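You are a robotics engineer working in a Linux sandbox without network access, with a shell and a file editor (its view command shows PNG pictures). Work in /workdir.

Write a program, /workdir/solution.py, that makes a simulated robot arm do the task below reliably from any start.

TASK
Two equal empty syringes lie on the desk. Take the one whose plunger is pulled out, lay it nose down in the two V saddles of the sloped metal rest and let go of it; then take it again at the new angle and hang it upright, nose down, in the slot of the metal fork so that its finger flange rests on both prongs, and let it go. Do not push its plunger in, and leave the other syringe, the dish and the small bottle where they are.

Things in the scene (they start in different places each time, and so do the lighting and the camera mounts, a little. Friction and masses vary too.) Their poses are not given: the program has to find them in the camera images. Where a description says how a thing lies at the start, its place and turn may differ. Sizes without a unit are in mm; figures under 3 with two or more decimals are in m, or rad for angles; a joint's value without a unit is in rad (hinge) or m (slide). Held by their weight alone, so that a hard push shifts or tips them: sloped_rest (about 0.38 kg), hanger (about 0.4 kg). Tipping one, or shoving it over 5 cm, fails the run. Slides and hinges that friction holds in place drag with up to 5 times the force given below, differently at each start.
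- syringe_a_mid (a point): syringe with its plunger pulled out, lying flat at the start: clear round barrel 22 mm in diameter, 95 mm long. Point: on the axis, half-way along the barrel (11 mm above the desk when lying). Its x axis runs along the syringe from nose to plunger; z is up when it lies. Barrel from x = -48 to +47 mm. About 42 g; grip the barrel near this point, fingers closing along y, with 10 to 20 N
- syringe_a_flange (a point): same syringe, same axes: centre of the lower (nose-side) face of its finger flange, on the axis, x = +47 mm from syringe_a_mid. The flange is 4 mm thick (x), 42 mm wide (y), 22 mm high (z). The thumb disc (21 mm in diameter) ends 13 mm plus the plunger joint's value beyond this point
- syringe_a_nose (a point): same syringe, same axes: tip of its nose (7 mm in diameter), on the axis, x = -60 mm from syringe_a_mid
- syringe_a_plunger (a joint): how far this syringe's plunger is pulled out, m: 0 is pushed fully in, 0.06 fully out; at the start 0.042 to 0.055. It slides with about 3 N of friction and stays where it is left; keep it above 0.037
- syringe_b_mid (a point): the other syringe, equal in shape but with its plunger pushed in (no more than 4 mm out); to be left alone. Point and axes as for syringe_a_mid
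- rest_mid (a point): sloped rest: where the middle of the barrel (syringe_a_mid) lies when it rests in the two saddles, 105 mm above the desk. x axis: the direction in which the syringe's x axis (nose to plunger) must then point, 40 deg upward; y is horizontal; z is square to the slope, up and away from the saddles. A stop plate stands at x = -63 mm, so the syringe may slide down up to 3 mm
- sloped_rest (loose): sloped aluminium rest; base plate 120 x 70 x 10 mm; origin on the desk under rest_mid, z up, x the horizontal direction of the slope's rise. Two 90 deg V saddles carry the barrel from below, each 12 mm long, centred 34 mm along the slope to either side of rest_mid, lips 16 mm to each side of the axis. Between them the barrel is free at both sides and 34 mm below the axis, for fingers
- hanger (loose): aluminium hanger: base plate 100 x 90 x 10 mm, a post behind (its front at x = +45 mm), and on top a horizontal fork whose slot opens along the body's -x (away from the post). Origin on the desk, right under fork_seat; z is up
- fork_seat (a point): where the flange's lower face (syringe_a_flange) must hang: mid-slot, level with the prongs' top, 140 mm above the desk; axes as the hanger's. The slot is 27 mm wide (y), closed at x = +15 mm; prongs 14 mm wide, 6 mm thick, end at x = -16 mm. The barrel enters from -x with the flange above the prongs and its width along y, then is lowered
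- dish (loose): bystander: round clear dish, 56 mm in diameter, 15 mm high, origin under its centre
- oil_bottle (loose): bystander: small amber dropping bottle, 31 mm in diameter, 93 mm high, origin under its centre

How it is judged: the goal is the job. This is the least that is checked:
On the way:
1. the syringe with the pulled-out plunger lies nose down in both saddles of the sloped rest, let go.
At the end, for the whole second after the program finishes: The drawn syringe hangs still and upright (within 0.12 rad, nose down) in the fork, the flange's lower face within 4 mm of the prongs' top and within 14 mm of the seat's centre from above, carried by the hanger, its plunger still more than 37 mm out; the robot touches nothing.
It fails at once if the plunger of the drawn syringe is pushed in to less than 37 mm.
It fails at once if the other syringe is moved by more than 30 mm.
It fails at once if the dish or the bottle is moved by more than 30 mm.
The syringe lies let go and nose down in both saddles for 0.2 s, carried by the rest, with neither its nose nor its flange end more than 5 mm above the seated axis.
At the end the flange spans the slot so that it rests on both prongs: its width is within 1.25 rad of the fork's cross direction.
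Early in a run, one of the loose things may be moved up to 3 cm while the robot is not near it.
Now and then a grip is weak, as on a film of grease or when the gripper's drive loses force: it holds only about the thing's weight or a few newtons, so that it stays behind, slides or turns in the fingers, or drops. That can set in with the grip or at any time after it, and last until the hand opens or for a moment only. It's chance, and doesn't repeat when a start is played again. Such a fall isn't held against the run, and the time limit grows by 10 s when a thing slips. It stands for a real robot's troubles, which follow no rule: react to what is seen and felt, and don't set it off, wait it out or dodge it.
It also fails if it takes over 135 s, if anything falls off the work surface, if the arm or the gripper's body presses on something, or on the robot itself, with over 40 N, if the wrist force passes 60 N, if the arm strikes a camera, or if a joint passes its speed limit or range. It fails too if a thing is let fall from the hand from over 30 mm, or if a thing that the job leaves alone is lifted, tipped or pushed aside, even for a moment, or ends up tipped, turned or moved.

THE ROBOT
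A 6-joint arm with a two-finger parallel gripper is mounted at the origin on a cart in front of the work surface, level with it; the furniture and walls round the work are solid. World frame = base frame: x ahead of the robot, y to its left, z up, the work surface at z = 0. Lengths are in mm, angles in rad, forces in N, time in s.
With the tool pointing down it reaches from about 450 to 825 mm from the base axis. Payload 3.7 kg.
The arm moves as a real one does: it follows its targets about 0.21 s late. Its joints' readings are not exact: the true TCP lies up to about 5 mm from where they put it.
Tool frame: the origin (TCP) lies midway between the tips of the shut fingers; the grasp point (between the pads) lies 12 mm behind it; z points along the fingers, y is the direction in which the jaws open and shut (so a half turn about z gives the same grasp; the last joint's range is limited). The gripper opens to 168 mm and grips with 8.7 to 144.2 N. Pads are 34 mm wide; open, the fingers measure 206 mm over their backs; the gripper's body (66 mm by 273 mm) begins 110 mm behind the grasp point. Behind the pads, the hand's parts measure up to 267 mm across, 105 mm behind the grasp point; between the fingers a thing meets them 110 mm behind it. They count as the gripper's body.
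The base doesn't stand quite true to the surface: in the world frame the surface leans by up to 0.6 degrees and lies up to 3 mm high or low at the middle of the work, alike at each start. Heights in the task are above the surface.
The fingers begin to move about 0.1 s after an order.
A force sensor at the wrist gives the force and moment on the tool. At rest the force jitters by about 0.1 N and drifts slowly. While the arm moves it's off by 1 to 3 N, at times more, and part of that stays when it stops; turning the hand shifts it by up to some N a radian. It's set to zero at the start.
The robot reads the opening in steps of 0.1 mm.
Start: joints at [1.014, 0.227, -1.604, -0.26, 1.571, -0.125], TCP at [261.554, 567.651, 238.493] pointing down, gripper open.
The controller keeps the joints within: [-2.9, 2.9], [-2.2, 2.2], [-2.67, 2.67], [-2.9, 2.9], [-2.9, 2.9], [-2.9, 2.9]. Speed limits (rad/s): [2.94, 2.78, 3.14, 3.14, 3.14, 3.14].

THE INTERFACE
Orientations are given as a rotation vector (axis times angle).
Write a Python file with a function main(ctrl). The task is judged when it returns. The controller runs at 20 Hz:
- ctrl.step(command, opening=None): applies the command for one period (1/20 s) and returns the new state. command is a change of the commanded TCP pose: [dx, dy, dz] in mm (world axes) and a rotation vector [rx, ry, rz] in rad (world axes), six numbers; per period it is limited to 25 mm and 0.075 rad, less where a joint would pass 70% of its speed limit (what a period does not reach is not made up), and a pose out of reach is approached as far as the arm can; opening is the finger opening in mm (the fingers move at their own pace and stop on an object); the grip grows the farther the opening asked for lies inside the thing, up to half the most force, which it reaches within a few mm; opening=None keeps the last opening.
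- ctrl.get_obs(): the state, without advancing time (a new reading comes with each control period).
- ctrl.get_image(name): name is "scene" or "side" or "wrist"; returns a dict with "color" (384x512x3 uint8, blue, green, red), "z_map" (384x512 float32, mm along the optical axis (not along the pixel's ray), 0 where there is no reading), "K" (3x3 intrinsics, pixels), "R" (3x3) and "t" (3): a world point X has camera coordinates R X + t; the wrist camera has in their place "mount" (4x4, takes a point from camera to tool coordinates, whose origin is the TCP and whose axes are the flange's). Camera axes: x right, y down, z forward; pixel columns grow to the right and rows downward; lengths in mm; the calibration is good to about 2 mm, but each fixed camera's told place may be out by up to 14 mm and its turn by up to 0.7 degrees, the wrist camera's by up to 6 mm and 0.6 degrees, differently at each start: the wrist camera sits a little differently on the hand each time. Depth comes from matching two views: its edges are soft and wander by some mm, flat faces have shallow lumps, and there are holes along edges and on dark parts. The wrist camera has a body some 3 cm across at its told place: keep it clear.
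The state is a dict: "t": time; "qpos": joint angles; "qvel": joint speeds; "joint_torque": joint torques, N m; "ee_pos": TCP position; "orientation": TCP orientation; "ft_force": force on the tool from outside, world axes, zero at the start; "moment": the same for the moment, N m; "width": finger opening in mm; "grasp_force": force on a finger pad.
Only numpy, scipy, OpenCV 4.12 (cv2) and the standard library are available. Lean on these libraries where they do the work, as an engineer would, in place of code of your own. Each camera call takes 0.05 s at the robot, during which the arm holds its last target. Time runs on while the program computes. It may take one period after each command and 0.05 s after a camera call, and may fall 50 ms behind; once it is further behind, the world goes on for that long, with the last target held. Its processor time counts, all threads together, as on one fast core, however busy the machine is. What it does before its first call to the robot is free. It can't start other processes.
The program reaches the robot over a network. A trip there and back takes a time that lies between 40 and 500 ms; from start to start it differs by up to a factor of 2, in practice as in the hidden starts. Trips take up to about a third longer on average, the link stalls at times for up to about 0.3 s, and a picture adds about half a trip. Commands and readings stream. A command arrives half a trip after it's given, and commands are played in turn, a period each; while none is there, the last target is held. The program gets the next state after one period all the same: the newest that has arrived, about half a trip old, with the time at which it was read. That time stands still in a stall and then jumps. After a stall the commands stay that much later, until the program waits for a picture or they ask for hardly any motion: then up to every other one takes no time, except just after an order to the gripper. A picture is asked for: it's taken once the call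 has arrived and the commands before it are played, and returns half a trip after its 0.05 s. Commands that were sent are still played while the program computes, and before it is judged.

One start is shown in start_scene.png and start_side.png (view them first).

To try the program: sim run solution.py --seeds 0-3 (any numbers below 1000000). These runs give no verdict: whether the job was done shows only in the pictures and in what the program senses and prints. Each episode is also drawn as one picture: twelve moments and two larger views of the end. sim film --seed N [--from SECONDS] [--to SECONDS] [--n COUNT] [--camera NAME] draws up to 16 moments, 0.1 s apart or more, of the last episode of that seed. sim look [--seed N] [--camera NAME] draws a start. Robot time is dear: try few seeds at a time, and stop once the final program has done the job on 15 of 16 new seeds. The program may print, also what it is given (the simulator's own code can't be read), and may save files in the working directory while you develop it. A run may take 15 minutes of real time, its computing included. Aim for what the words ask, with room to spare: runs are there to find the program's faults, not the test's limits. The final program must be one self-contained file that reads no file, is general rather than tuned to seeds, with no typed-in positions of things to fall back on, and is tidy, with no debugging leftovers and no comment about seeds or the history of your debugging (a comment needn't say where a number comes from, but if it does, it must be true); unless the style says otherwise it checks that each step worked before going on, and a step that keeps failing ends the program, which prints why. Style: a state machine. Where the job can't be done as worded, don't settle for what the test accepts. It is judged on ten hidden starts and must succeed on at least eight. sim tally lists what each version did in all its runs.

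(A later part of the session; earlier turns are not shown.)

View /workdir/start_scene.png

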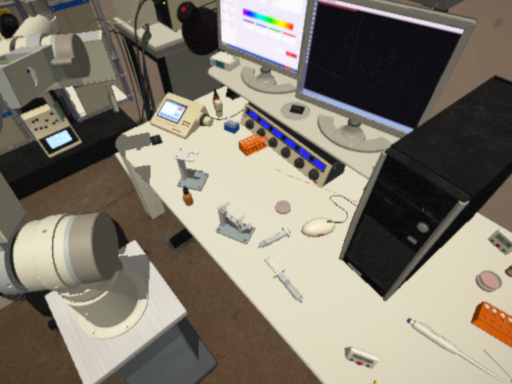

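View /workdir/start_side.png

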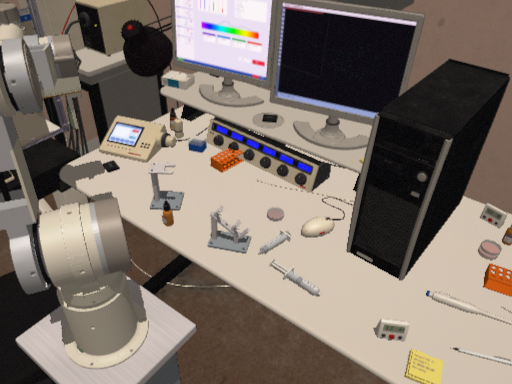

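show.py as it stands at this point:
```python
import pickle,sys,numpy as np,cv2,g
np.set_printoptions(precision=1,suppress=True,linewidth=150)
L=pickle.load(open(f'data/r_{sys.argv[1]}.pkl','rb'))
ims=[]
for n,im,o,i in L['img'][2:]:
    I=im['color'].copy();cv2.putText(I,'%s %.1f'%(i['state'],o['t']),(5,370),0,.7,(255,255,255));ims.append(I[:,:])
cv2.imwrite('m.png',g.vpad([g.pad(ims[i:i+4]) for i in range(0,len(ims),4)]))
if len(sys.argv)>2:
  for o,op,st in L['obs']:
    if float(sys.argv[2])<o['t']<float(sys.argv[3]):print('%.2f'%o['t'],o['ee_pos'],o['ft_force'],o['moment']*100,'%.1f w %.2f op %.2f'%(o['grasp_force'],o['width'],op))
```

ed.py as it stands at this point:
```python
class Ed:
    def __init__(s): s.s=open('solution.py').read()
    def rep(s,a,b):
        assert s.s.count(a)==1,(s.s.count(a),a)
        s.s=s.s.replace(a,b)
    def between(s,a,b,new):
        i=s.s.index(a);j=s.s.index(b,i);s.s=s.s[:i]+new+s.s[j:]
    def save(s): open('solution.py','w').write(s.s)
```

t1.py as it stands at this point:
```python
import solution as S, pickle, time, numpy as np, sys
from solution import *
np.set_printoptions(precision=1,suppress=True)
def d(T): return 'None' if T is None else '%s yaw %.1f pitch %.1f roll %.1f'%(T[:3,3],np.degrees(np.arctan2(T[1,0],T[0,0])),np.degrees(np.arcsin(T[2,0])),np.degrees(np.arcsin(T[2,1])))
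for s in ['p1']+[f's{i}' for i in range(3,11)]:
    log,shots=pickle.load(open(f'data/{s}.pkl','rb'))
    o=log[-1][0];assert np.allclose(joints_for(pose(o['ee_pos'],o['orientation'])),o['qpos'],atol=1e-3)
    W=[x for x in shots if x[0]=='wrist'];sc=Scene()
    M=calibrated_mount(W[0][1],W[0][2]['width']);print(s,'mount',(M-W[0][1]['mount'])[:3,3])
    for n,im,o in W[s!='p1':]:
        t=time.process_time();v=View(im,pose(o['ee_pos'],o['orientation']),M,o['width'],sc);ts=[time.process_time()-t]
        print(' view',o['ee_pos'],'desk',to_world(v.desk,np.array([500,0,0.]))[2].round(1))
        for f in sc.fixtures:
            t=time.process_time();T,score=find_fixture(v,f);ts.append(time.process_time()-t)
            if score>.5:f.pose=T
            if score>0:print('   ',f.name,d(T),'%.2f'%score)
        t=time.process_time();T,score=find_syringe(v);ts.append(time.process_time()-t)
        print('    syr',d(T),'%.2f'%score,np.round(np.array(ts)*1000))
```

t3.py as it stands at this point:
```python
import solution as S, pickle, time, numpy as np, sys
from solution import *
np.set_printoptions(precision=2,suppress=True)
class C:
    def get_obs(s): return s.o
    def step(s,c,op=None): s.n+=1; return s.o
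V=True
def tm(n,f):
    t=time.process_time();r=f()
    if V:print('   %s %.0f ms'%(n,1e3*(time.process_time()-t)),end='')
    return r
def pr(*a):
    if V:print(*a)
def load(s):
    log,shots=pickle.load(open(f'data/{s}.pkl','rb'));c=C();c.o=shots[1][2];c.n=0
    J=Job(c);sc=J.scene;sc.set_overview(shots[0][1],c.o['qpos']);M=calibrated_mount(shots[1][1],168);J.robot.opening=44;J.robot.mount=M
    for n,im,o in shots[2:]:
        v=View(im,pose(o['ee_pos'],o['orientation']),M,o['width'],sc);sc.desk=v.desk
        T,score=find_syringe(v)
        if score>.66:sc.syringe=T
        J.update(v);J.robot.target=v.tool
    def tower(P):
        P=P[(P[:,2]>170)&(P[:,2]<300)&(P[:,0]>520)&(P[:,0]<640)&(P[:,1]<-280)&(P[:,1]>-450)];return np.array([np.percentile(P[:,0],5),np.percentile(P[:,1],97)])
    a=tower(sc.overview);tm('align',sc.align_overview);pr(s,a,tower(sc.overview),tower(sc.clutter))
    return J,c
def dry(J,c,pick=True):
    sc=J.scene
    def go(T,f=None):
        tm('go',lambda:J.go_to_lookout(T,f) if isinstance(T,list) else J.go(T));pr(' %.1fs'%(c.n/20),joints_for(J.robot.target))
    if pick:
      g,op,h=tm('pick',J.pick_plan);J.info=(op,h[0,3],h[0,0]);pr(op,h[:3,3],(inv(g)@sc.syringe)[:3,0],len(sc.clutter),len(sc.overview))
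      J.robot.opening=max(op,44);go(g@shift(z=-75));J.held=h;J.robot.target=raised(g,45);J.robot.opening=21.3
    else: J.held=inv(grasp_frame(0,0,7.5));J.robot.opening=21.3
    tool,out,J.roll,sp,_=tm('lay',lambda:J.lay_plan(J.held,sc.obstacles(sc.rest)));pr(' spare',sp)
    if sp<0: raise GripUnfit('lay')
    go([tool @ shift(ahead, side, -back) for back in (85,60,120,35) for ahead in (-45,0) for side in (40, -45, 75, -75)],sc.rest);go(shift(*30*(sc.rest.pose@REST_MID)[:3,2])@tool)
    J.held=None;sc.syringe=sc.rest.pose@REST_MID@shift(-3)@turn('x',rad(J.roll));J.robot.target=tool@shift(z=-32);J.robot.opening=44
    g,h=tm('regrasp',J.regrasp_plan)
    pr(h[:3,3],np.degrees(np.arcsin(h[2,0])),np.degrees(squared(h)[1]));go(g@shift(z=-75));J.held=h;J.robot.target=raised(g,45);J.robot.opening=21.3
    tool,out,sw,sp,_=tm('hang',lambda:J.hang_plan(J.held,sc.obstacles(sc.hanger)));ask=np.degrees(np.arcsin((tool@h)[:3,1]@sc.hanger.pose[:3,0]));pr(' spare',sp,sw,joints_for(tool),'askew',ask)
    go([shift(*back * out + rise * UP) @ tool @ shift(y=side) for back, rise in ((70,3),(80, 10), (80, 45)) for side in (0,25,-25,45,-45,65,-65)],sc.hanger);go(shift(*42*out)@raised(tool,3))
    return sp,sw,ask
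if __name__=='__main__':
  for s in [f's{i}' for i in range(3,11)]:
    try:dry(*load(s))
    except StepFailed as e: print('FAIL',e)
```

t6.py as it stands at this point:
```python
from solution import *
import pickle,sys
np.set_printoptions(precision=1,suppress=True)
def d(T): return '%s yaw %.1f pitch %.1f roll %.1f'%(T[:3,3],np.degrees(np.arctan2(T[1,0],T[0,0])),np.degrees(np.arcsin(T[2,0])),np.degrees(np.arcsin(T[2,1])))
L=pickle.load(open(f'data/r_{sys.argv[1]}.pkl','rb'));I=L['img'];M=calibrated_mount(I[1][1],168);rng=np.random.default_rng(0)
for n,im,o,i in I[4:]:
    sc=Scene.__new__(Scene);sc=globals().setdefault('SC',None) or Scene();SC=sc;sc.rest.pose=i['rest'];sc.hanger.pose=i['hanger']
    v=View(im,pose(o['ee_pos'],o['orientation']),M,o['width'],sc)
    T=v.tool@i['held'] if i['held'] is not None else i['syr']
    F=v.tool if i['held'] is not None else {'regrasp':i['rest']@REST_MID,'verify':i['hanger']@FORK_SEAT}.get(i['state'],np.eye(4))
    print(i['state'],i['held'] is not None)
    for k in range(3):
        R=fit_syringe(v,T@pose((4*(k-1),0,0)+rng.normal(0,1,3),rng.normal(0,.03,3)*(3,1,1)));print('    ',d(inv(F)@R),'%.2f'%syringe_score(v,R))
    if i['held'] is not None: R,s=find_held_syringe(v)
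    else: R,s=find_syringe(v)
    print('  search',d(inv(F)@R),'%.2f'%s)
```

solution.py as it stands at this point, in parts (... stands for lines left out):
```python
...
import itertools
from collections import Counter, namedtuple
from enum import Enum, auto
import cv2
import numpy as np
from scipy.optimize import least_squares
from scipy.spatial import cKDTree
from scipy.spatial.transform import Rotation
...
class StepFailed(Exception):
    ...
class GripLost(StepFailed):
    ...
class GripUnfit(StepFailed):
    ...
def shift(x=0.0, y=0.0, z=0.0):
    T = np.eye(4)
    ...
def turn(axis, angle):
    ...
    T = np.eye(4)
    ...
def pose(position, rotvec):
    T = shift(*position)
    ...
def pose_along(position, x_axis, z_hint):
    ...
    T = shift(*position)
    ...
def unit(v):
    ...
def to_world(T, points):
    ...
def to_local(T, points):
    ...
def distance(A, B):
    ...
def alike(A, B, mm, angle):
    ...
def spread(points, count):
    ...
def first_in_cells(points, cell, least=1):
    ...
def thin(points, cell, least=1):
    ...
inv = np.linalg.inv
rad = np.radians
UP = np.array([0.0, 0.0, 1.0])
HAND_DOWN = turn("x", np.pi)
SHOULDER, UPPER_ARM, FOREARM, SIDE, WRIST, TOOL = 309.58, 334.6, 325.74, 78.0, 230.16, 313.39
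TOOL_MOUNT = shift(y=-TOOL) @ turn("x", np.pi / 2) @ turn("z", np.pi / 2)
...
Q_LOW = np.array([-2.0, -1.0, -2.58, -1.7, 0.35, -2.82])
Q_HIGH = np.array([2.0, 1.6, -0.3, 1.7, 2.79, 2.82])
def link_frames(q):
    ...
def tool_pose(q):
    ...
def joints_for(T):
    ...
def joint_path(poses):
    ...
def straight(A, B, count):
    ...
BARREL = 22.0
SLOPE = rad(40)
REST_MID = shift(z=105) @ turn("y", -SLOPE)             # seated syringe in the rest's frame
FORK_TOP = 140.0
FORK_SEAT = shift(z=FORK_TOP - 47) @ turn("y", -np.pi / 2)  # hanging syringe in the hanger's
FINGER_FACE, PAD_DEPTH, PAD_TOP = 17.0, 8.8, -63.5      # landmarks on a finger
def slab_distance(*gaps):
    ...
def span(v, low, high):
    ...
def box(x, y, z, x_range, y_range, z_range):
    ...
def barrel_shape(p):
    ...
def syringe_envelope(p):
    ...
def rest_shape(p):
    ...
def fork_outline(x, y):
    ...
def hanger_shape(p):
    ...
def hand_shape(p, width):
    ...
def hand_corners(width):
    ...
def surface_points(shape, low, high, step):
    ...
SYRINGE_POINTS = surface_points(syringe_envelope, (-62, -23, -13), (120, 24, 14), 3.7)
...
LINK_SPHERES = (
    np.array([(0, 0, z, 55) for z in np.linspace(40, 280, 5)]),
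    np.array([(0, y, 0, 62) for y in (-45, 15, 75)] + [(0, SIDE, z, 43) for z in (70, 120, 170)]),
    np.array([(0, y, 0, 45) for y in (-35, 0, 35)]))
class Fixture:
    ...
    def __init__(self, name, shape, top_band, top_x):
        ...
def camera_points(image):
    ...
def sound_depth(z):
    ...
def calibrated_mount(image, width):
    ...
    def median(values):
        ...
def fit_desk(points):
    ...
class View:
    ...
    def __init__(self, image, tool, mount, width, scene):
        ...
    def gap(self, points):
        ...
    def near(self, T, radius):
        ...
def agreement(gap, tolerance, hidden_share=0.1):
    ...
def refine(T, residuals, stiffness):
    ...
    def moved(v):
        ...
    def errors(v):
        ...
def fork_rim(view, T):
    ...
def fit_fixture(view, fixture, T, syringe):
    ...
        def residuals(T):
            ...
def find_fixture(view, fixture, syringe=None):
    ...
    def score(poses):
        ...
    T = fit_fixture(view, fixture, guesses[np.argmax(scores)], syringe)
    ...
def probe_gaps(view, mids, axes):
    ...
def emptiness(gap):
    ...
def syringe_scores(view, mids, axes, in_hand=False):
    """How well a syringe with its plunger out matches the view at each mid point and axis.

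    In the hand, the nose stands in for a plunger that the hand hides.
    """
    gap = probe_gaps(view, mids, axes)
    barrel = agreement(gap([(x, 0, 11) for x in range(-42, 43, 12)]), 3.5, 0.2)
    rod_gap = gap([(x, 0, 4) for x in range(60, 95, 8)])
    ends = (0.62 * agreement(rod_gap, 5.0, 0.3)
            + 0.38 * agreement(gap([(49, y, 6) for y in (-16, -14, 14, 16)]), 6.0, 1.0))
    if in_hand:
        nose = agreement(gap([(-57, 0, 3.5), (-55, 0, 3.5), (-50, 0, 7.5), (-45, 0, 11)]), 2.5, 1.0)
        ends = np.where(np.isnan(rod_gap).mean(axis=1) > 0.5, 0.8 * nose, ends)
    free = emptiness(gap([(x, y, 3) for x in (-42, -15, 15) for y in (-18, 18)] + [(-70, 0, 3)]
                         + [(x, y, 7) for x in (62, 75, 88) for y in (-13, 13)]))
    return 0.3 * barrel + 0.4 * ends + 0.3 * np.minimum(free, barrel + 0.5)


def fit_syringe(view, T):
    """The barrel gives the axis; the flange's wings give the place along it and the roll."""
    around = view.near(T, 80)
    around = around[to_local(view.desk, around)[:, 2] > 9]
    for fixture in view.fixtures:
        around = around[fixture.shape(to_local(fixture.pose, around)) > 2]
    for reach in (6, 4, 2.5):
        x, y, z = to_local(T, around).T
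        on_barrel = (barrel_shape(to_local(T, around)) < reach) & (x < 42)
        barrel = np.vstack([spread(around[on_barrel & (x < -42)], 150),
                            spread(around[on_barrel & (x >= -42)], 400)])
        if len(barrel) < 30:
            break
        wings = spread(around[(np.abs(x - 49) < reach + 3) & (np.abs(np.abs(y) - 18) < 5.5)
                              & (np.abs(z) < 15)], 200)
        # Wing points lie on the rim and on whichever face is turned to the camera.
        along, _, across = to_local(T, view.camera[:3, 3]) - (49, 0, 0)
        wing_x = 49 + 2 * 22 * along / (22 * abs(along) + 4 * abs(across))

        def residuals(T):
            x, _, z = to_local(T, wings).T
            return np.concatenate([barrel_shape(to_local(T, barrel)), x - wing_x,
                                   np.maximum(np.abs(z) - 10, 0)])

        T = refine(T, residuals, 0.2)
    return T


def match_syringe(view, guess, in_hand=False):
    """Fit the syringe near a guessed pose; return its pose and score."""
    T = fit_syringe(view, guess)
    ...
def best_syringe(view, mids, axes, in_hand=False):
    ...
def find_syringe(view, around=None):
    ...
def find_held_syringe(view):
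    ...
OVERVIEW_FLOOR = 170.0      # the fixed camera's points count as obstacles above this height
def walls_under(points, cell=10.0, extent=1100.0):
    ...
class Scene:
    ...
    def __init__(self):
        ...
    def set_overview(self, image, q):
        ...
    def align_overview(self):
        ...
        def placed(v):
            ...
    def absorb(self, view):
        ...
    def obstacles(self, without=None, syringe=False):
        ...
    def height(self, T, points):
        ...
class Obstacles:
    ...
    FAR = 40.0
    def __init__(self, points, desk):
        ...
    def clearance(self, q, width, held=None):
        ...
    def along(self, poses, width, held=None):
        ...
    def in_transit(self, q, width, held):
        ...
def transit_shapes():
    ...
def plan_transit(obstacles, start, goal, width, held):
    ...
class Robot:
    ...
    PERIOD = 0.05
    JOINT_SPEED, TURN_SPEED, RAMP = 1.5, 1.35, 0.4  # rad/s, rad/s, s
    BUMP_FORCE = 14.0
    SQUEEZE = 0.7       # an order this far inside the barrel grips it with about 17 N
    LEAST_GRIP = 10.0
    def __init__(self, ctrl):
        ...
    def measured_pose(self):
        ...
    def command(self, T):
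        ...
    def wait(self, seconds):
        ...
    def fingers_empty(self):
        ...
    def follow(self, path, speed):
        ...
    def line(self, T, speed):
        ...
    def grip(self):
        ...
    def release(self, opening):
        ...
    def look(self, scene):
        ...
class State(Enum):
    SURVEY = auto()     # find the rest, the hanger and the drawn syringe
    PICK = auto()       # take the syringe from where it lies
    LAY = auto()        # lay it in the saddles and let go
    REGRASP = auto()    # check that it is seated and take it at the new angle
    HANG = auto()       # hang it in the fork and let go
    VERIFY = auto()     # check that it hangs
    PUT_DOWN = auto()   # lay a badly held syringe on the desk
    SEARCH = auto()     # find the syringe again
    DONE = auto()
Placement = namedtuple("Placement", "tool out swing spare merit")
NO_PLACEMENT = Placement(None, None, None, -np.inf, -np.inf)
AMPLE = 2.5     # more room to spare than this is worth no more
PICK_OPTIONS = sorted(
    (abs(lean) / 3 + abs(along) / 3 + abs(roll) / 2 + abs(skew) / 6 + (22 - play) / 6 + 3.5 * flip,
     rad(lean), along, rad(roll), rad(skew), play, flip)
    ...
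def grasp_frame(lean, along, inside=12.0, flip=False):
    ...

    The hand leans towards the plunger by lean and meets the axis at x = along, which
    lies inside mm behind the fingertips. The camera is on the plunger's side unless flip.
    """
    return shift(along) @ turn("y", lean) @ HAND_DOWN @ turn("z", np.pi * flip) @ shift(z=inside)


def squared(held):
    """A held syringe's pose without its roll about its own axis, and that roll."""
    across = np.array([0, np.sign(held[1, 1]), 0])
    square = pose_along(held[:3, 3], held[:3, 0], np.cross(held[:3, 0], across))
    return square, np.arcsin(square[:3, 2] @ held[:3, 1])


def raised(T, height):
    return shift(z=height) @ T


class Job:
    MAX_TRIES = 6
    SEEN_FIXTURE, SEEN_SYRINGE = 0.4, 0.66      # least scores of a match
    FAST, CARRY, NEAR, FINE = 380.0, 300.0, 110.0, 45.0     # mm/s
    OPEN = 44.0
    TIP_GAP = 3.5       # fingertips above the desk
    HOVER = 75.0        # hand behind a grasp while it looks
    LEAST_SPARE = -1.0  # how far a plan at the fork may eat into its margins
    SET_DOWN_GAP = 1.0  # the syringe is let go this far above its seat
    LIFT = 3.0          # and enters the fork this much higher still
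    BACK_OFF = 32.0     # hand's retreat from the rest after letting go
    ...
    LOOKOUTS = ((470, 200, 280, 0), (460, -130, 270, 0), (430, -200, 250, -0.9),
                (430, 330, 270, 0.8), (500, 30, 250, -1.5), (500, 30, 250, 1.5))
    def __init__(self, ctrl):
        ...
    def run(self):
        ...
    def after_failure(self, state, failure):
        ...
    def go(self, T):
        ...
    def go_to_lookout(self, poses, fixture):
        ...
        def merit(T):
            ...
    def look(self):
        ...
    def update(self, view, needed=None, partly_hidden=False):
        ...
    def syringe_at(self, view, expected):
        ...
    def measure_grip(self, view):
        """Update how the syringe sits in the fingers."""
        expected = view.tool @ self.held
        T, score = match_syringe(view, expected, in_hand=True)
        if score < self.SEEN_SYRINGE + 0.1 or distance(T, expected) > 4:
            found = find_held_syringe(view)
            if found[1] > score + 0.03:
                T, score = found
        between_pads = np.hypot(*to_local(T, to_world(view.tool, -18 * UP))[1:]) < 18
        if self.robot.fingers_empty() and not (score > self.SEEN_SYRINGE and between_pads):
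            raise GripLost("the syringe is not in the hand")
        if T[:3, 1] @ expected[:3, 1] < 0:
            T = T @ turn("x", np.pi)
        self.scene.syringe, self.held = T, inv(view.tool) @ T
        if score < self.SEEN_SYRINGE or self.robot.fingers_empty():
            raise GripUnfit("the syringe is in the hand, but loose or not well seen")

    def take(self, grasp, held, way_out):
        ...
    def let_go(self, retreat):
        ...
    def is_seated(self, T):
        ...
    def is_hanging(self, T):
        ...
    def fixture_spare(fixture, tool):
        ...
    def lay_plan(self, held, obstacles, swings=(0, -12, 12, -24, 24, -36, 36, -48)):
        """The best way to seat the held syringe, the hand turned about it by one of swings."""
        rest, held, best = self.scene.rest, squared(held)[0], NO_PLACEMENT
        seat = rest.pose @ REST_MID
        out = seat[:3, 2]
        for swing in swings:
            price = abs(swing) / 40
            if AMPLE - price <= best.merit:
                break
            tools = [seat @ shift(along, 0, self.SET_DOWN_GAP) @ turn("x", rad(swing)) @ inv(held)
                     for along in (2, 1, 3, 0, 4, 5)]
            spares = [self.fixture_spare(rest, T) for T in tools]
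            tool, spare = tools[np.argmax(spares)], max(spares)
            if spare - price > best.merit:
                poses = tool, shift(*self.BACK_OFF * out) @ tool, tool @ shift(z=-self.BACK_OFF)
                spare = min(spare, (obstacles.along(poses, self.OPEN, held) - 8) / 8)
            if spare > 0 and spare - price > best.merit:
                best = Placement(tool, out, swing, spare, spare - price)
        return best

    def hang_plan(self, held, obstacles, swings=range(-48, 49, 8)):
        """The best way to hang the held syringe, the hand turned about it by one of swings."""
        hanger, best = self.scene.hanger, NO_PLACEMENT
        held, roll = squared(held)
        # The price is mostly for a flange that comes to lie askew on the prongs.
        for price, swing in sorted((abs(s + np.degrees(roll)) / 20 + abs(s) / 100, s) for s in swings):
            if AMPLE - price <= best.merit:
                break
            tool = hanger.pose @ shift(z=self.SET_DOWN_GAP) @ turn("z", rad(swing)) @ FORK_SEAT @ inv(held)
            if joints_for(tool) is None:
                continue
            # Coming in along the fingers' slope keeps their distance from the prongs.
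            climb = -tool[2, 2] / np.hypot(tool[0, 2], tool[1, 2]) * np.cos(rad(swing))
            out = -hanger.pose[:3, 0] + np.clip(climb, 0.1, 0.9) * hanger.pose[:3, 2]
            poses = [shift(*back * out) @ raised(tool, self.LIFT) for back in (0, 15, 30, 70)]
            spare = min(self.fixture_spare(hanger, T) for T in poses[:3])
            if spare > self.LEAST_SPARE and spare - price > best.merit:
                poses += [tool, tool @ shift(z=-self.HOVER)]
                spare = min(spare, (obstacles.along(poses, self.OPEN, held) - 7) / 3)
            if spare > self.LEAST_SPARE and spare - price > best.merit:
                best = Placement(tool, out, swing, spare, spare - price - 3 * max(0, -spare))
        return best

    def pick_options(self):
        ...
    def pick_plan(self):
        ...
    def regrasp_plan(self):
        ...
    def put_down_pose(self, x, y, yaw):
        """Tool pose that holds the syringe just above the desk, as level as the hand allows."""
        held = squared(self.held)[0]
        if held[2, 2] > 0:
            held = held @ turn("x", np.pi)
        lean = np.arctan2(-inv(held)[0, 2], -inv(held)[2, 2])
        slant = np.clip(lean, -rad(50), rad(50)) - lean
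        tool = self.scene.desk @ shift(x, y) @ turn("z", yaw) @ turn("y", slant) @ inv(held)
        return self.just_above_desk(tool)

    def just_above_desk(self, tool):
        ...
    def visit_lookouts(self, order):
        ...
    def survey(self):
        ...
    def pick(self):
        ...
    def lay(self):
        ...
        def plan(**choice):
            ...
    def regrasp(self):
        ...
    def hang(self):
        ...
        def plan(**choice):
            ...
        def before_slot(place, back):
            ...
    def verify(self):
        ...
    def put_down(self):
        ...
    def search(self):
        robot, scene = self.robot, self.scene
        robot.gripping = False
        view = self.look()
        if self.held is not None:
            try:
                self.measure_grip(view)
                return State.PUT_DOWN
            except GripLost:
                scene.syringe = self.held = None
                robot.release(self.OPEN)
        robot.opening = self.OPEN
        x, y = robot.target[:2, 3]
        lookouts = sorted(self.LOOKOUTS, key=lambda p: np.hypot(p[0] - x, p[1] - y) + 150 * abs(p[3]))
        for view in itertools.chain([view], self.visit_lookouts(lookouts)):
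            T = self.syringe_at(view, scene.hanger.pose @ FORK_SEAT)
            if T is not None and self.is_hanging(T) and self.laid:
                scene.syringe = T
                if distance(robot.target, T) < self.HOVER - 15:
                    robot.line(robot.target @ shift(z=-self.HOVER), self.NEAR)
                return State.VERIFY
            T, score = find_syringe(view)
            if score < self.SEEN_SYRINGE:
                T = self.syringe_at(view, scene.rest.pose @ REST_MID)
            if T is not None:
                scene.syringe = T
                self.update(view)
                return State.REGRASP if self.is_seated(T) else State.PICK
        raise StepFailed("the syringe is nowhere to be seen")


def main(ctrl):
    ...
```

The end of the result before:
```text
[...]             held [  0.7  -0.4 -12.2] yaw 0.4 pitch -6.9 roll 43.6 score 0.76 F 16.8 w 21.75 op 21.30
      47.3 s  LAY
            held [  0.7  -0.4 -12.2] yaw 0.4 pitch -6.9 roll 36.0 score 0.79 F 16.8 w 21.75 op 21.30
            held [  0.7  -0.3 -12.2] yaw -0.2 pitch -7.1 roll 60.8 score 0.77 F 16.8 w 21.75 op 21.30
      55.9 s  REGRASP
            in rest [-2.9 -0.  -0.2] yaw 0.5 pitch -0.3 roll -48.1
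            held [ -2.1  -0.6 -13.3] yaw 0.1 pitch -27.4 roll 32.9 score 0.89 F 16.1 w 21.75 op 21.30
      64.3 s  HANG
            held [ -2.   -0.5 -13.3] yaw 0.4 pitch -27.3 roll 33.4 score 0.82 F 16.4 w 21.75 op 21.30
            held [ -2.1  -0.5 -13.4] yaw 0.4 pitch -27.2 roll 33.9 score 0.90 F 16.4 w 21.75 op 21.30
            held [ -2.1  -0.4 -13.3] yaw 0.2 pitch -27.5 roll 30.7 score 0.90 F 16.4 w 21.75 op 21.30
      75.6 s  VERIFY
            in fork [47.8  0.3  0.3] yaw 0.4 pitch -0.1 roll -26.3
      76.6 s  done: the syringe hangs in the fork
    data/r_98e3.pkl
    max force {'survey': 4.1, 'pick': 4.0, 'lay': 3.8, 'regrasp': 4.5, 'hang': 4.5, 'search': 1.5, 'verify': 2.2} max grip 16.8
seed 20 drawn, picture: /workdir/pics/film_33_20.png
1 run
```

```bash
cd /workdir; python3 show.py 1e9b; python3 -c "
import cv2;I=cv2.imread('m.png');cv2.imwrite('m.png',I[388:388*5])"
```

View /workdir/m.png

View /workdir/pics/film_33_20.png

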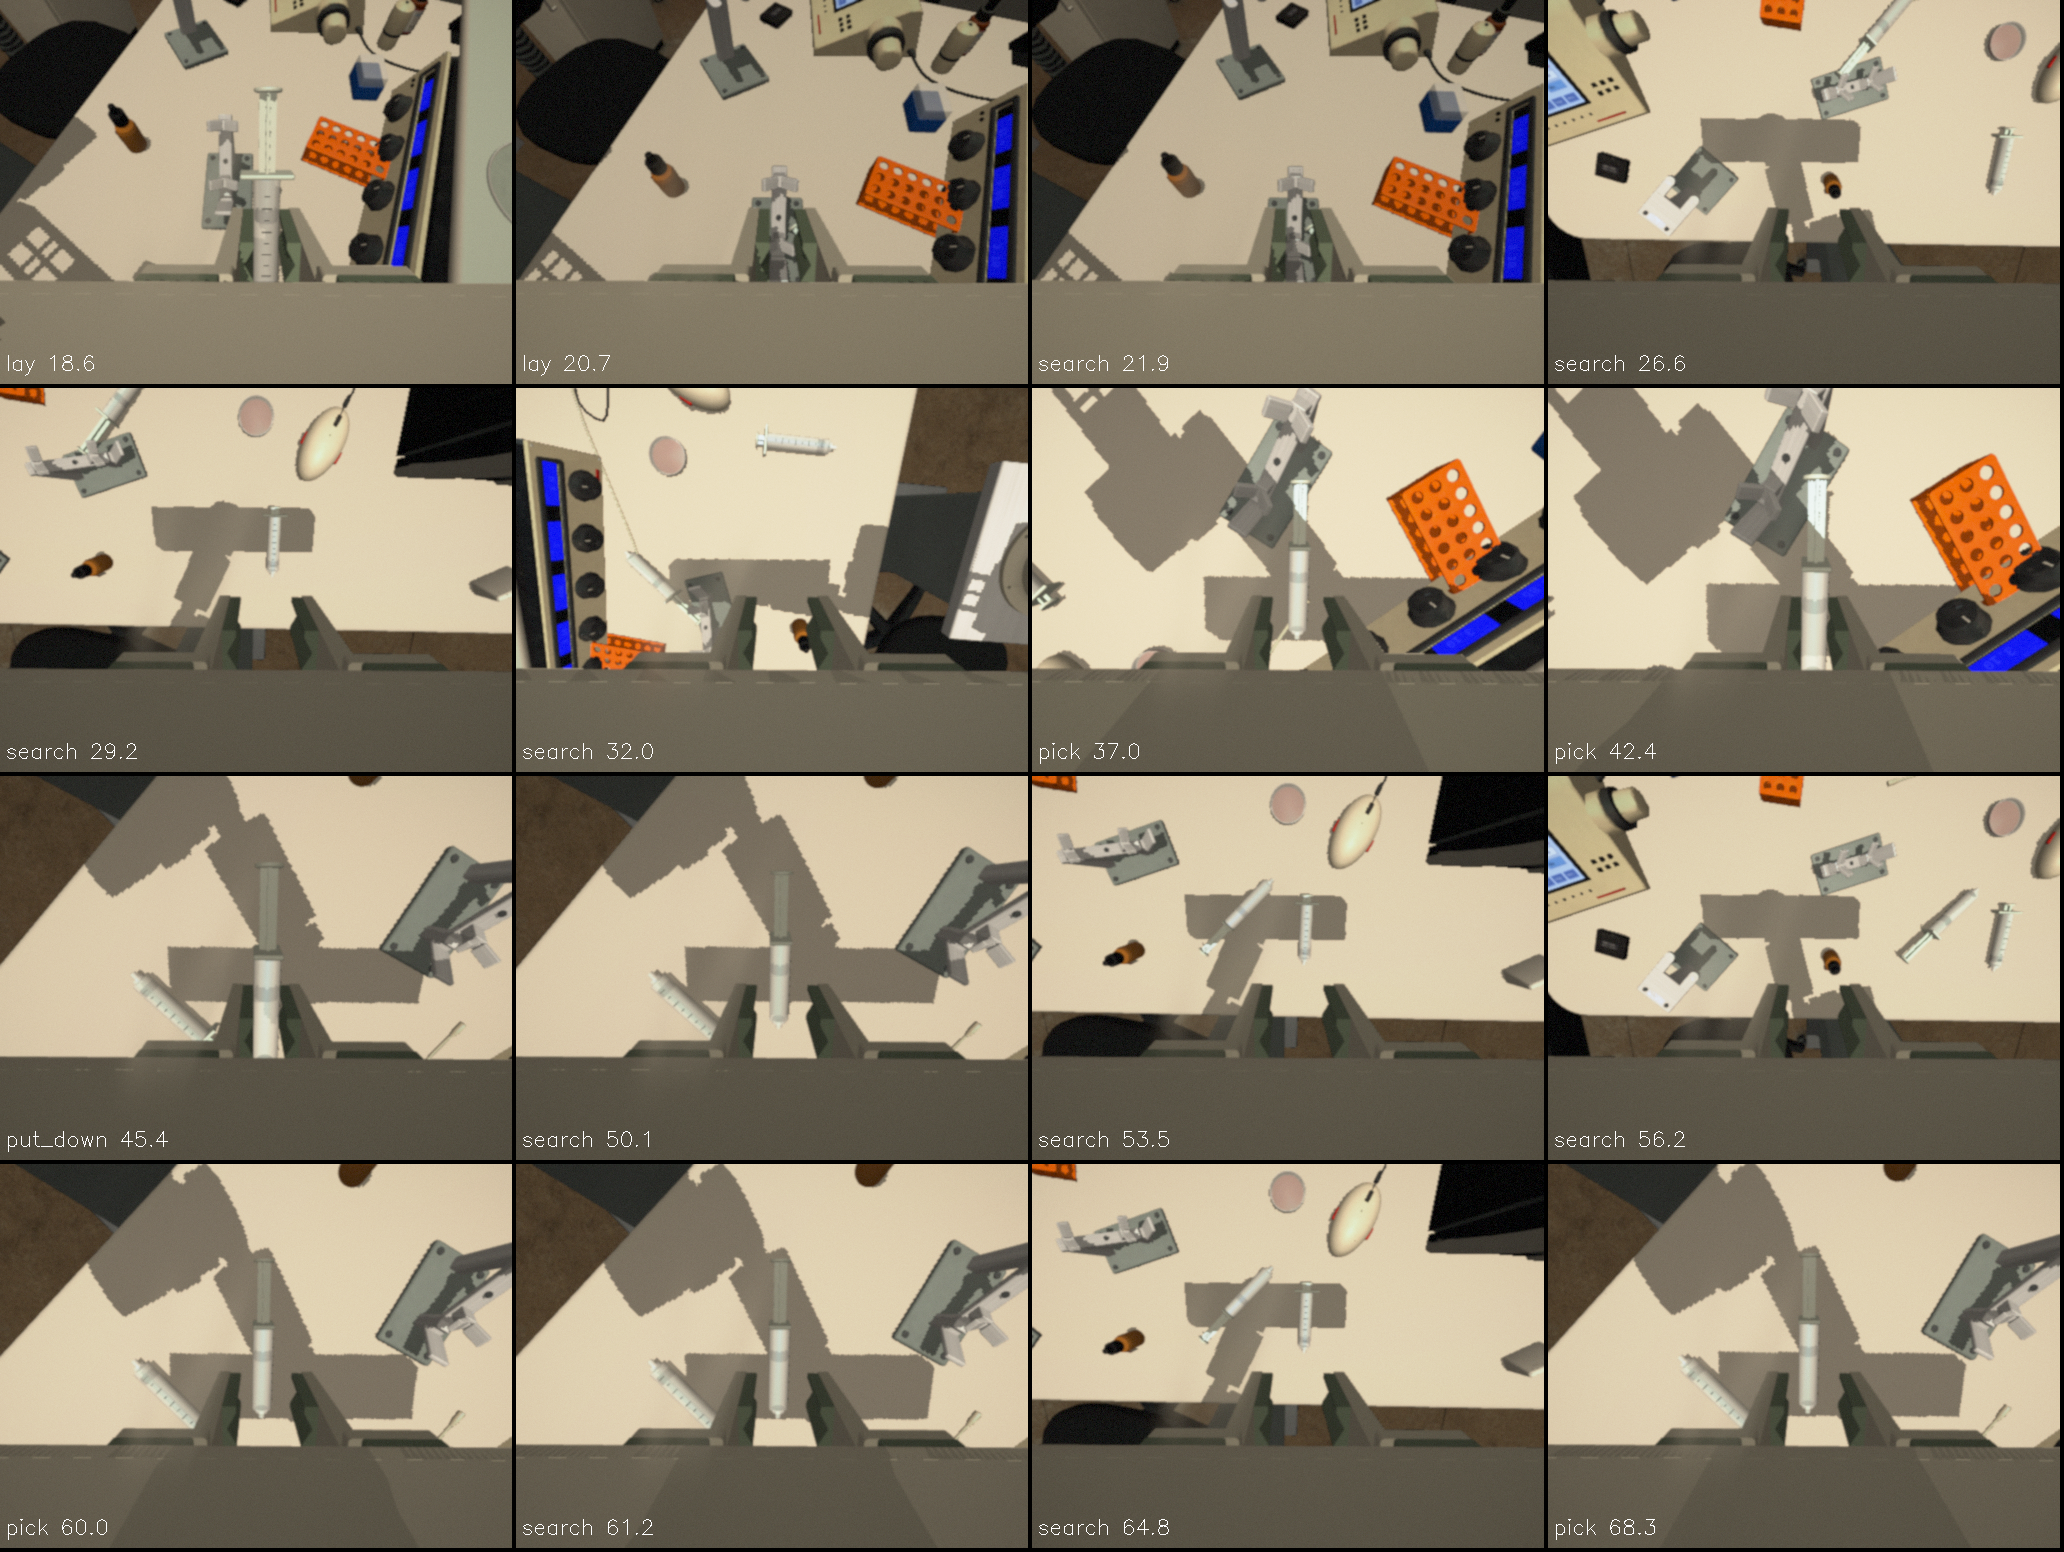

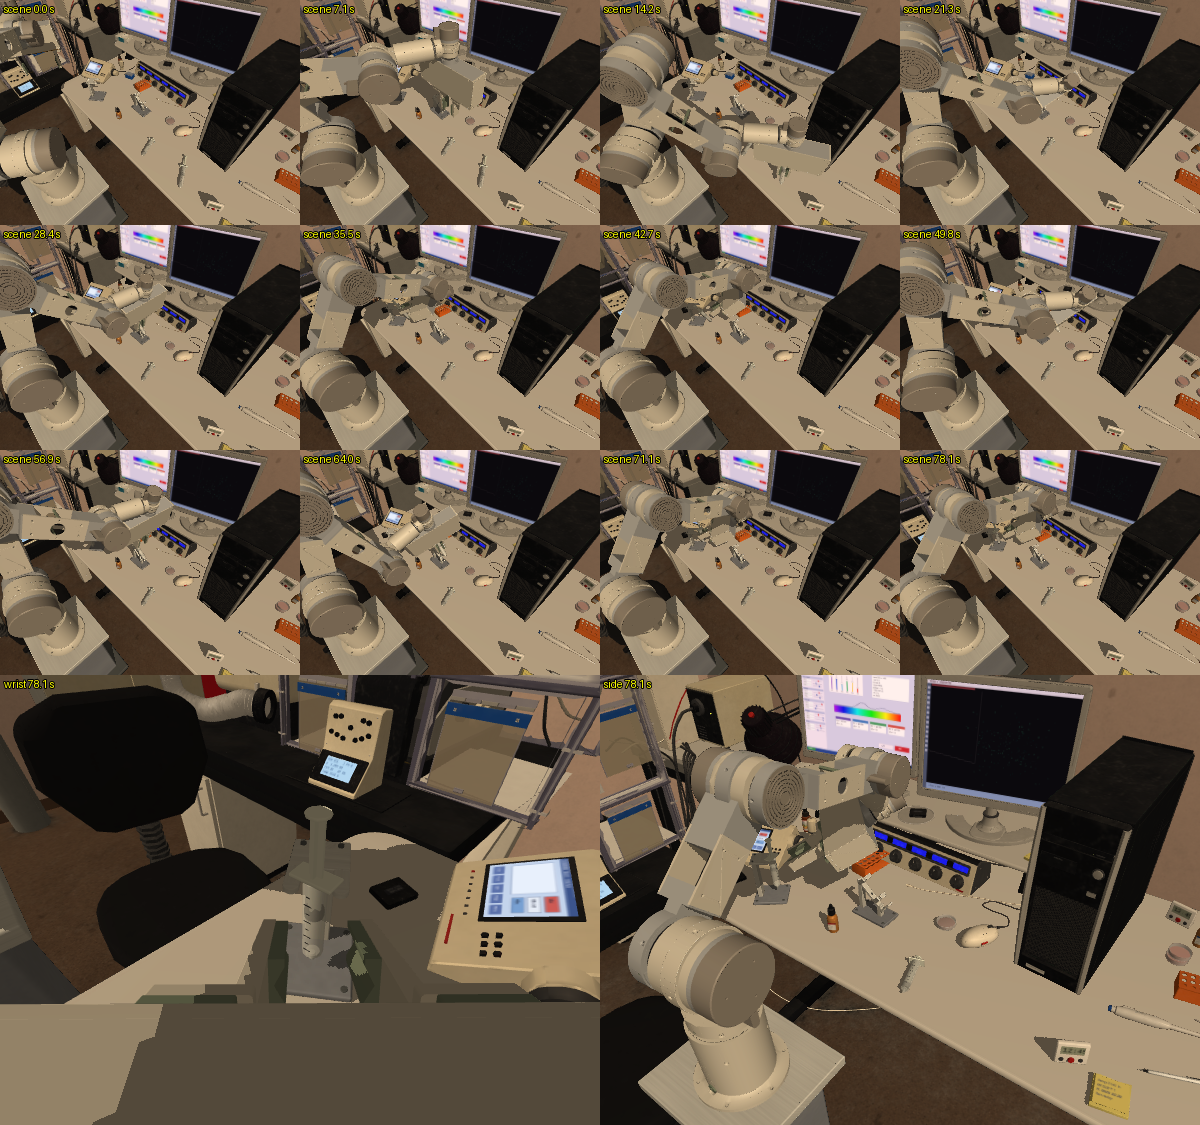

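```bash
cd /workdir; python3 - <<'E'
from ed import *
e=Ed()
e.rep('''    ends = (0.62 * agreement(rod_gap, 5.0, 0.3)
            + 0.38 * agreement(gap([(49, y, 6) for y in (-16, -14, 14, 16)]), 6.0, 1.0))
''','''    flange = np.maximum.reduce([    # seen flat, on edge, or rolled half-way to either side
        agreement(gap([(49, y, 6) for y in (-16, -14, 14, 16)]), 6.0, 1.0),
        *(agreement(gap([(49, y, z) for y, z in probes]), 4.0, 1.0) for probes in (
            ((-6, 19), (0, 19), (6, 19)), ((13, 15), (17, 11)), ((-13, 15), (-17, 11))))])
    ends = 0.62 * agreement(rod_gap, 5.0, 0.3) + 0.38 * flange
''')
e.between('        wings = spread(around[(np.abs(x - 49)','        T = refine(T, residuals, 0.2)','''        wings = spread(around[(np.abs(x - 49) < reach + 3) & (np.abs(np.hypot(y, z) - 19.5) < 6)], 200)

        def overhang(T):
            _, y, z = np.abs(to_local(T, wings)).T
            return np.maximum(slab_distance(y - 21, z - 10), 0)

        # The roll has local minima, so it is first searched in steps.
        rolls = rad(np.arange(-90, 90, 7.5))
        misfits = [np.minimum(overhang(T @ turn("x", roll)), 4).sum() + 6 * abs(roll) for roll in rolls]
        T = T @ turn("x", rolls[np.argmin(misfits)])
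        # Wing points lie on the rim and on whichever face is turned to the camera.
        along, *across = to_local(T, view.camera[:3, 3]) - (49, 0, 0)
        wing_x = 49 + 2 * 22 * along / (22 * abs(along) + 4 * np.hypot(*across))

        def residuals(T):
            return np.concatenate([barrel_shape(to_local(T, barrel)),
                                   to_local(T, wings)[:, 0] - wing_x, overhang(T)])

''')
e.between('def squared','def raised','''def half_turn(degrees):
    """An angle of the flange, which looks the same after half a turn, in -90 to 90 deg."""
    return (degrees + 90) % 180 - 90


def squared(held):
    """A held syringe's pose rolled so that its z axis faces the hand, and the flange's roll (deg)."""
    across = np.array([0, -np.copysign(1, held[0, 0]), 0])
    square = pose_along(held[:3, 3], held[:3, 0], np.cross(held[:3, 0], across))
    _, y, z = held[:3, 1] @ square[:3, :3]
    return square, half_turn(np.degrees(np.arctan2(z, y)))


''')
e.rep('''        if T[:3, 1] @ expected[:3, 1] < 0:
            T = T @ turn("x", np.pi)
''','')
e.rep('''        if held[2, 2] > 0:
            held = held @ turn("x", np.pi)
''','')
e.rep('''        rest, held, best = self.scene.rest, squared(held)[0], NO_PLACEMENT
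''','''        rest, best = self.scene.rest, NO_PLACEMENT
        held, roll = squared(held)
''')
e.rep('''        for swing in swings:
            price = abs(swing) / 40
''','''        # The price is mostly for a flange that does not come to lie level.
        for price, swing in sorted((abs(half_turn(s + roll)) / 50 + abs(s) / 200, s) for s in swings):
''')
e.rep('''abs(s + np.degrees(roll)) / 20 + abs(s) / 100, s) for s in swings):''','''abs(half_turn(s + roll)) / 20 + abs(s) / 100, s) for s in swings):''')
e.rep('''            if joints_for(tool) is None:
                continue
            # Coming''','''            if abs(half_turn(swing + roll)) > self.MOST_ASKEW or joints_for(tool) is None:
                continue
            # Coming''')
e.rep('''    SET_DOWN_GAP =''','''    MOST_ASKEW = 50.0   # deg; beyond this the flange's hold on the prongs gets short
    SET_DOWN_GAP =''')
e.rep('''        x, y = robot.target[:2, 3]
        lookouts = sorted(self.LOOKOUTS, key=lambda p: np.hypot(p[0] - x, p[1] - y) + 150 * abs(p[3]))
''','''        # First from over the place where it was lost, then from the nearest lookouts.
        x, y = robot.target[:2, 3]
        yaw = np.arctan2(robot.target[1, 0], robot.target[0, 0])
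        lookouts = [(x - 90 * np.cos(a), y - 90 * np.sin(a), 240, a) for a in (yaw, np.arctan2(y, x))]
        lookouts += sorted(self.LOOKOUTS, key=lambda p: np.hypot(p[0] - x, p[1] - y) + 150 * abs(p[3]))
''')
e.save()
s=open('t3.py').read().replace("np.degrees(squared(h)[1])","squared(h)[1]");open('t3.py','w').write(s)
s=open('t6.py').read().replace("syringe_score(v,R)","syringe_scores(v,R[None,:3,3],R[None,:3,0],i['held'] is not None)[0]").replace("    print(i['state']","    if T is None: T=np.eye(4)\n    print(i['state']").replace("print('  search',d(inv(F)@R),'%.2f'%s)","print('  search',R is not None and d(inv(F)@R),'%.2f'%s)").replace("for k in range(3)","for k in (0,2)");open('t6.py','w').write(s)
E
export OPENBLAS_NUM_THREADS=1; python3 -c "
from solution import *
for f in (0,1):
  for r in (0,30,-80,100):
    h=inv(turn('x',rad(-r))@grasp_frame(.4,0,flip=f));s,ro=squared(h);print(f,r,round(ro),np.allclose(s,inv(grasp_frame(.4,0,flip=f)),atol=1e-5))"
python3 t6.py 1e9b | head -64; python3 t6.py 98e3 | tail -48; python3 t6.py 7d3c|head -16;python3 t1.py | grep syr| cut -c1-70
```

```text
0 0 0 True
0 30 30 True
0 -80 -80 True
0 100 -80 True
1 0 0 True
1 30 30 True
1 -80 -80 True
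1 100 -80 True
pick False
     [ 464.  -236.2   12.8] yaw -40.1 pitch 0.8 roll -0.1 0.88
     [ 464.  -236.2   12.9] yaw -39.9 pitch 0.9 roll -0.2 0.89
  search [ 464.1 -236.1   12.8] yaw -40.0 pitch 0.9 roll -0.2 0.88
pick True
     [ 0.4 -0.3 -8.1] yaw 0.5 pitch -0.7 roll -0.3 0.84
     [ 0.4 -0.3 -8.1] yaw 0.5 pitch -0.7 roll 0.0 0.85
  search [ 0.4 -0.4 -8.1] yaw 0.4 pitch -0.6 roll -0.1 0.85
lay True
     [ 0.4 -0.3 -8. ] yaw 0.2 pitch -0.7 roll -0.6 0.89
     [ 0.4 -0.3 -8. ] yaw 0.2 pitch -0.7 roll -0.5 0.89
  search [ 0.4 -0.4 -8.1] yaw 0.2 pitch -0.7 roll -0.5 0.90
lay True
     [-4.3 -0.1 -8.7] yaw -2.2 pitch -2.8 roll -8.2 -0.83
     [ 5.7 -1.  -8.3] yaw -3.2 pitch 2.1 roll 1.0 -0.85
  search [-17.5   0.   12. ] yaw 180.0 pitch 64.0 roll -0.0 0.20
search True
     [-1.8 -1.5 -8.3] yaw -0.9 pitch -0.4 roll 5.7 -0.83
     [ 3.1 -0.6 -8.4] yaw 1.4 pitch -2.5 roll -4.2 -0.85
  search [-17.5  -0.   18. ] yaw 180.0 pitch 64.0 roll -0.0 0.28
search False
     [-4.4 -1.2  1.7] yaw -0.5 pitch -0.6 roll -2.6 0.15
     [5.6 1.3 0.6] yaw 1.2 pitch -0.2 roll -11.4 0.15
  search [712.5  75.   19.8] yaw 139.1 pitch 5.4 roll 82.7 0.85
search False
     [-3.  -0.6  1.8] yaw 1.7 pitch 1.0 roll -6.8 0.15
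     [4.  2.  0.2] yaw -1.9 pitch 0.7 roll -3.3 0.15
  search [718.4  72.8  20.9] yaw 139.1 pitch 5.7 roll -84.2 0.85
search False
     [-5.3  0.6  0.6] yaw 2.8 pitch 1.5 roll 6.6 0.10
     [ 3.7  1.6 -0.4] yaw 1.8 pitch -0.5 roll -3.8 -0.05
  search [713.4  70.7  18.7] yaw 140.2 pitch 5.3 roll 84.1 0.87
pick False
     [708.6  78.8  17.8] yaw 139.3 pitch 6.3 roll -83.7 0.86
     [708.6  78.7  17.8] yaw 139.2 pitch 6.2 roll -83.4 0.85
  search [707.6  79.6  17.9] yaw 139.2 pitch 6.1 roll 80.5 0.91
pick True
     [  0.4  -0.3 -11.6] yaw 0.6 pitch -0.4 roll -87.9 0.91
     [  0.4  -0.3 -11.6] yaw 0.6 pitch -0.4 roll -87.8 0.91
  search [  0.4  -0.3 -11.5] yaw 0.5 pitch -0.4 roll 88.1 0.92
put_down True
     [  0.2  -0.2 -11.6] yaw 0.5 pitch -0.3 roll 89.6 0.87
     [  0.2  -0.2 -11.6] yaw 0.5 pitch -0.3 roll 89.7 0.87
  search [  0.3  -0.3 -11.6] yaw 0.6 pitch -0.4 roll 89.5 0.87
search False
     [527.  -52.3  18.5] yaw 135.1 pitch 6.2 roll -83.7 0.92
     [527.  -52.4  18.4] yaw 134.9 pitch 6.2 roll -83.8 0.91
  search [527.  -52.4  18.4] yaw 134.9 pitch 6.2 roll -83.8 0.91
search False
     [534.  -54.7  19.2] yaw 135.4 pitch 5.9 roll -80.9 0.89
     [533.8 -54.7  19.3] yaw 135.3 pitch 5.9 roll -82.4 0.89
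  search [534.  -54.8  19.2] yaw 135.4 pitch 5.9 roll -80.8 0.95
search False
     [527.5 -51.9  17.5] yaw 135.3 pitch 6.0 roll -83.8 0.89
     [527.4 -52.   17.6] yaw 135.4 pitch 6.2 roll -83.6 0.87
  search [527.4 -51.9  17.6] yaw 135.4 pitch 6.2 roll -83.7 0.87
pick False
     [526.8 -52.8  18.2] yaw 134.7 pitch 6.2 roll -83.5 0.90
     [526.8 -52.8  18.2] yaw 134.7 pitch 6.2 roll 83.7 0.90
  search [526.8 -52.8  18.2] yaw 134.6 pitch 6.2 roll 83.5 0.90
search False
     [526.7 -52.3  18.6] yaw 135.1 pitch 6.1 roll -83.7 0.89
     [526.7 -52.3  18.6] yaw 135.1 pitch 6.1 roll -83.8 0.91
  search [526.7 -52.3  18.6] yaw 134.9 pitch 6.1 roll -83.4 0.88
search True
     [-0.6  1.2 13. ] yaw 0.8 pitch 13.8 roll -6.6 -0.01
     [-1.   1.5 12.7] yaw 1.1 pitch 13.5 roll 10.4 0.03
  search [27.2 -7.3 22.7] yaw -10.1 pitch 19.1 roll -43.7 0.01
pick False
     [506.4 345.5  55.9] yaw 138.4 pitch 59.2 roll -26.7 0.87
     [498.9 354.2  73.8] yaw 131.2 pitch 57.1 roll 3.3 0.06
  search [506.6 345.4  55.6] yaw 138.7 pitch 59.2 roll -26.6 0.90
pick False
     [506.5 345.5  55.7] yaw 139.2 pitch 59.1 roll -27.1 0.82
     [506.6 345.6  55.7] yaw 139.3 pitch 59.2 roll -27.1 0.86
  search [506.6 345.6  55.7] yaw 139.4 pitch 59.2 roll -27.0 0.86
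pick True
     [  0.7  -0.5 -12.3] yaw 0.2 pitch -7.1 roll 61.4 0.88
     [  0.7  -0.5 -12.3] yaw 0.2 pitch -7.1 roll 61.3 0.88
  search [  0.7  -0.5 -12.3] yaw 0.2 pitch -7.1 roll 61.4 0.88
lay True
     [  0.7  -0.2 -12.2] yaw 0.0 pitch -7.0 roll 62.5 0.88
     [  0.7  -0.2 -12.2] yaw 0.0 pitch -7.0 roll 62.5 0.88
  search [  0.7  -0.2 -12.2] yaw 0.0 pitch -7.0 roll 62.5 0.88
lay True
     [  0.9  -0.4 -12.2] yaw 0.1 pitch -7.1 roll 60.8 0.92
     [  1.   -0.4 -12.2] yaw 0.1 pitch -7.1 roll 60.8 0.92
  search [  0.9  -0.5 -12.3] yaw 0.2 pitch -7.1 roll 61.0 0.92
regrasp False
     [-2.4  0.4 -0.7] yaw 0.4 pitch -0.1 roll -63.0 0.90
     [-2.4  0.4 -0.7] yaw 0.4 pitch -0.1 roll -63.0 0.90
  search [-2.4  0.4 -0.7] yaw 0.4 pitch -0.1 roll -63.0 0.90
regrasp True
     [ -2.   -0.7 -13.3] yaw -0.0 pitch -27.4 roll 32.9 0.90
     [ -2.   -0.7 -13.3] yaw -0.0 pitch -27.4 roll 33.0 0.90
  search [ -2.   -0.6 -13.4] yaw -0.1 pitch -27.4 roll 33.0 0.91
hang True
     [ -2.   -0.6 -13.4] yaw 0.2 pitch -27.4 roll 32.6 0.95
     [ -2.   -0.5 -13.4] yaw 0.2 pitch -27.4 roll 32.5 0.95
  search [ -2.   -0.6 -13.4] yaw 0.3 pitch -27.4 roll 32.7 0.95
hang True
     [ -2.1  -0.5 -13.5] yaw 0.2 pitch -27.2 roll 33.1 0.93
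     [ -2.1  -0.5 -13.5] yaw 0.1 pitch -27.3 roll 32.9 0.94
  search [ -2.1  -0.6 -13.4] yaw 0.2 pitch -27.3 roll 33.3 0.94
hang True
     [ -2.2  -0.4 -13.3] yaw -0.3 pitch -27.6 roll 29.3 0.89
     [ -2.3  -0.4 -13.3] yaw 0.0 pitch -27.5 roll 30.8 0.90
  search [ -2.2  -0.4 -13.3] yaw 0.2 pitch -27.5 roll 30.4 0.89
verify False
     [0.8 0.1 0.4] yaw 0.6 pitch 0.2 roll -26.9 0.92
     [0.8 0.1 0.4] yaw 0.6 pitch 0.2 roll -26.9 0.92
  search [0.8 0.  0.4] yaw 0.5 pitch 0.2 roll 26.7 0.92
pick False
     [ 511.1 -120.3   13.3] yaw -3.6 pitch 0.5 roll -0.1 0.89
     [ 511.2 -120.3   13.3] yaw -3.6 pitch 0.5 roll -0.0 0.89
  search [ 511.2 -120.3   13.3] yaw -3.6 pitch 0.5 roll -0.1 0.89
pick True
     [ 1.7  0.1 -7.1] yaw -179.6 pitch -0.1 roll 3.8 0.86
     [ 1.7  0.1 -7.1] yaw -179.6 pitch -0.1 roll -7.1 0.86
  search [ 1.7  0.1 -7.1] yaw -179.6 pitch -0.1 roll 0.0 0.86
lay True
     [ 2.   0.1 -7.2] yaw -179.5 pitch -0.1 roll 4.8 0.90
     [ 2.   0.1 -7.2] yaw -179.5 pitch -0.1 roll -2.8 0.90
  search [ 2.   0.1 -7.2] yaw -179.5 pitch -0.1 roll 0.0 0.90
lay True
     [ 2.   0.2 -7.1] yaw -179.6 pitch 0.0 roll -0.2 0.89
     [ 2.   0.2 -7.1] yaw -179.6 pitch 0.0 roll 1.6 0.87
  search [ 2.   0.2 -7.1] yaw -179.6 pitch 0.0 roll -0.0 0.89
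    syr [520.9  65.3  56.6] yaw 65.5 pitch -89.1 roll -0.4 0.46 [ 38. 
    syr [520.1  65.2  56.5] yaw 118.2 pitch -89.3 roll -0.3 0.46 [ 43.
    syr [835.9 104.   86.5] yaw 87.1 pitch 0.4 roll -31.3 0.47 [ 34.  
    syr [839.3 154.3  86.6] yaw -92.2 pitch -0.1 roll 29.2 0.43 [ 37. 
    syr [ 450.8 -255.7    9.8] yaw 41.8 pitch 0.7 roll 0.4 0.95 [51. 9
    syr [740.7 259.5  30.3] yaw -23.1 pitch 1.0 roll -1.1 0.41 [ 37.  
    syr [768.2 230.5  31.7] yaw -12.3 pitch -2.0 roll -81.9 0.51 [ 32.
    syr [474.9 161.7  35.5] yaw -52.1 pitch -83.6 roll 1.0 0.46 [ 33. 
    syr [838.5 133.9  91. ] yaw 86.9 pitch 0.3 roll -29.8 0.58 [ 34.  
    syr [ 452.  -255.6   12.3] yaw 41.2 pitch 0.2 roll 0.1 0.91 [38. 7
    syr [ 451.3 -257.4   13.5] yaw 41.3 pitch 0.2 roll 1.0 0.91 [ 42. 
    syr [ 451.6 -257.4   13.5] yaw 41.1 pitch 0.6 roll 0.2 0.91 [50. 6
    syr [ 524.8 -218.7   11.2] yaw -97.2 pitch -0.7 roll -0.0 0.56 [ 3
    syr [ 508.5 -220.3   13.7] yaw -97.6 pitch 0.1 roll -0.8 0.91 [32.
    syr [508.8 -52.2  12.7] yaw 15.4 pitch 0.4 roll 2.7 0.94 [36. 82. 
    syr [503.3 -38.1  14.5] yaw 15.5 pitch 0.3 roll -2.0 0.90 [ 41.  8
    syr [474.9  29.3  60. ] yaw -50.5 pitch -89.3 roll 0.5 0.52 [ 43. 
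    syr [ 451.9 -346.2   14.6] yaw -86.9 pitch 0.3 roll 0.8 0.93 [33. 
    syr [ 450.  -191.1   10.9] yaw 122.4 pitch 0.7 roll -2.3 0.83 [30.
    syr [ 434.8 -200.4   12.7] yaw 122.8 pitch 0.0 roll -2.5 0.89 [35.
    syr [466.2 100.3  70.2] yaw -75.9 pitch -42.3 roll 47.7 0.46 [ 41.
    syr [ 498.4 -357.1   14.4] yaw 159.4 pitch -0.2 roll -6.1 0.81 [ 3
    syr [503.8 -74.8  14.3] yaw 142.4 pitch -0.1 roll -2.4 0.87 [ 39. 
    syr [508.5 -75.5  13. ] yaw 143.0 pitch -0.1 roll 0.9 0.90 [35. 87
    syr [ 423.2 -226.3   11.7] yaw -2.5 pitch 1.0 roll 2.8 0.80 [ 35. 
    syr [ 426.4 -226.5   12.4] yaw -3.5 pitch 0.2 roll 0.7 0.83 [ 42. 
    syr [ 474.8 -239.7   10. ] yaw -164.8 pitch -0.2 roll -1.5 0.80 [ 
    syr [ 478.1 -240.4   13.4] yaw -164.7 pitch -0.6 roll -0.5 0.88 [3
```

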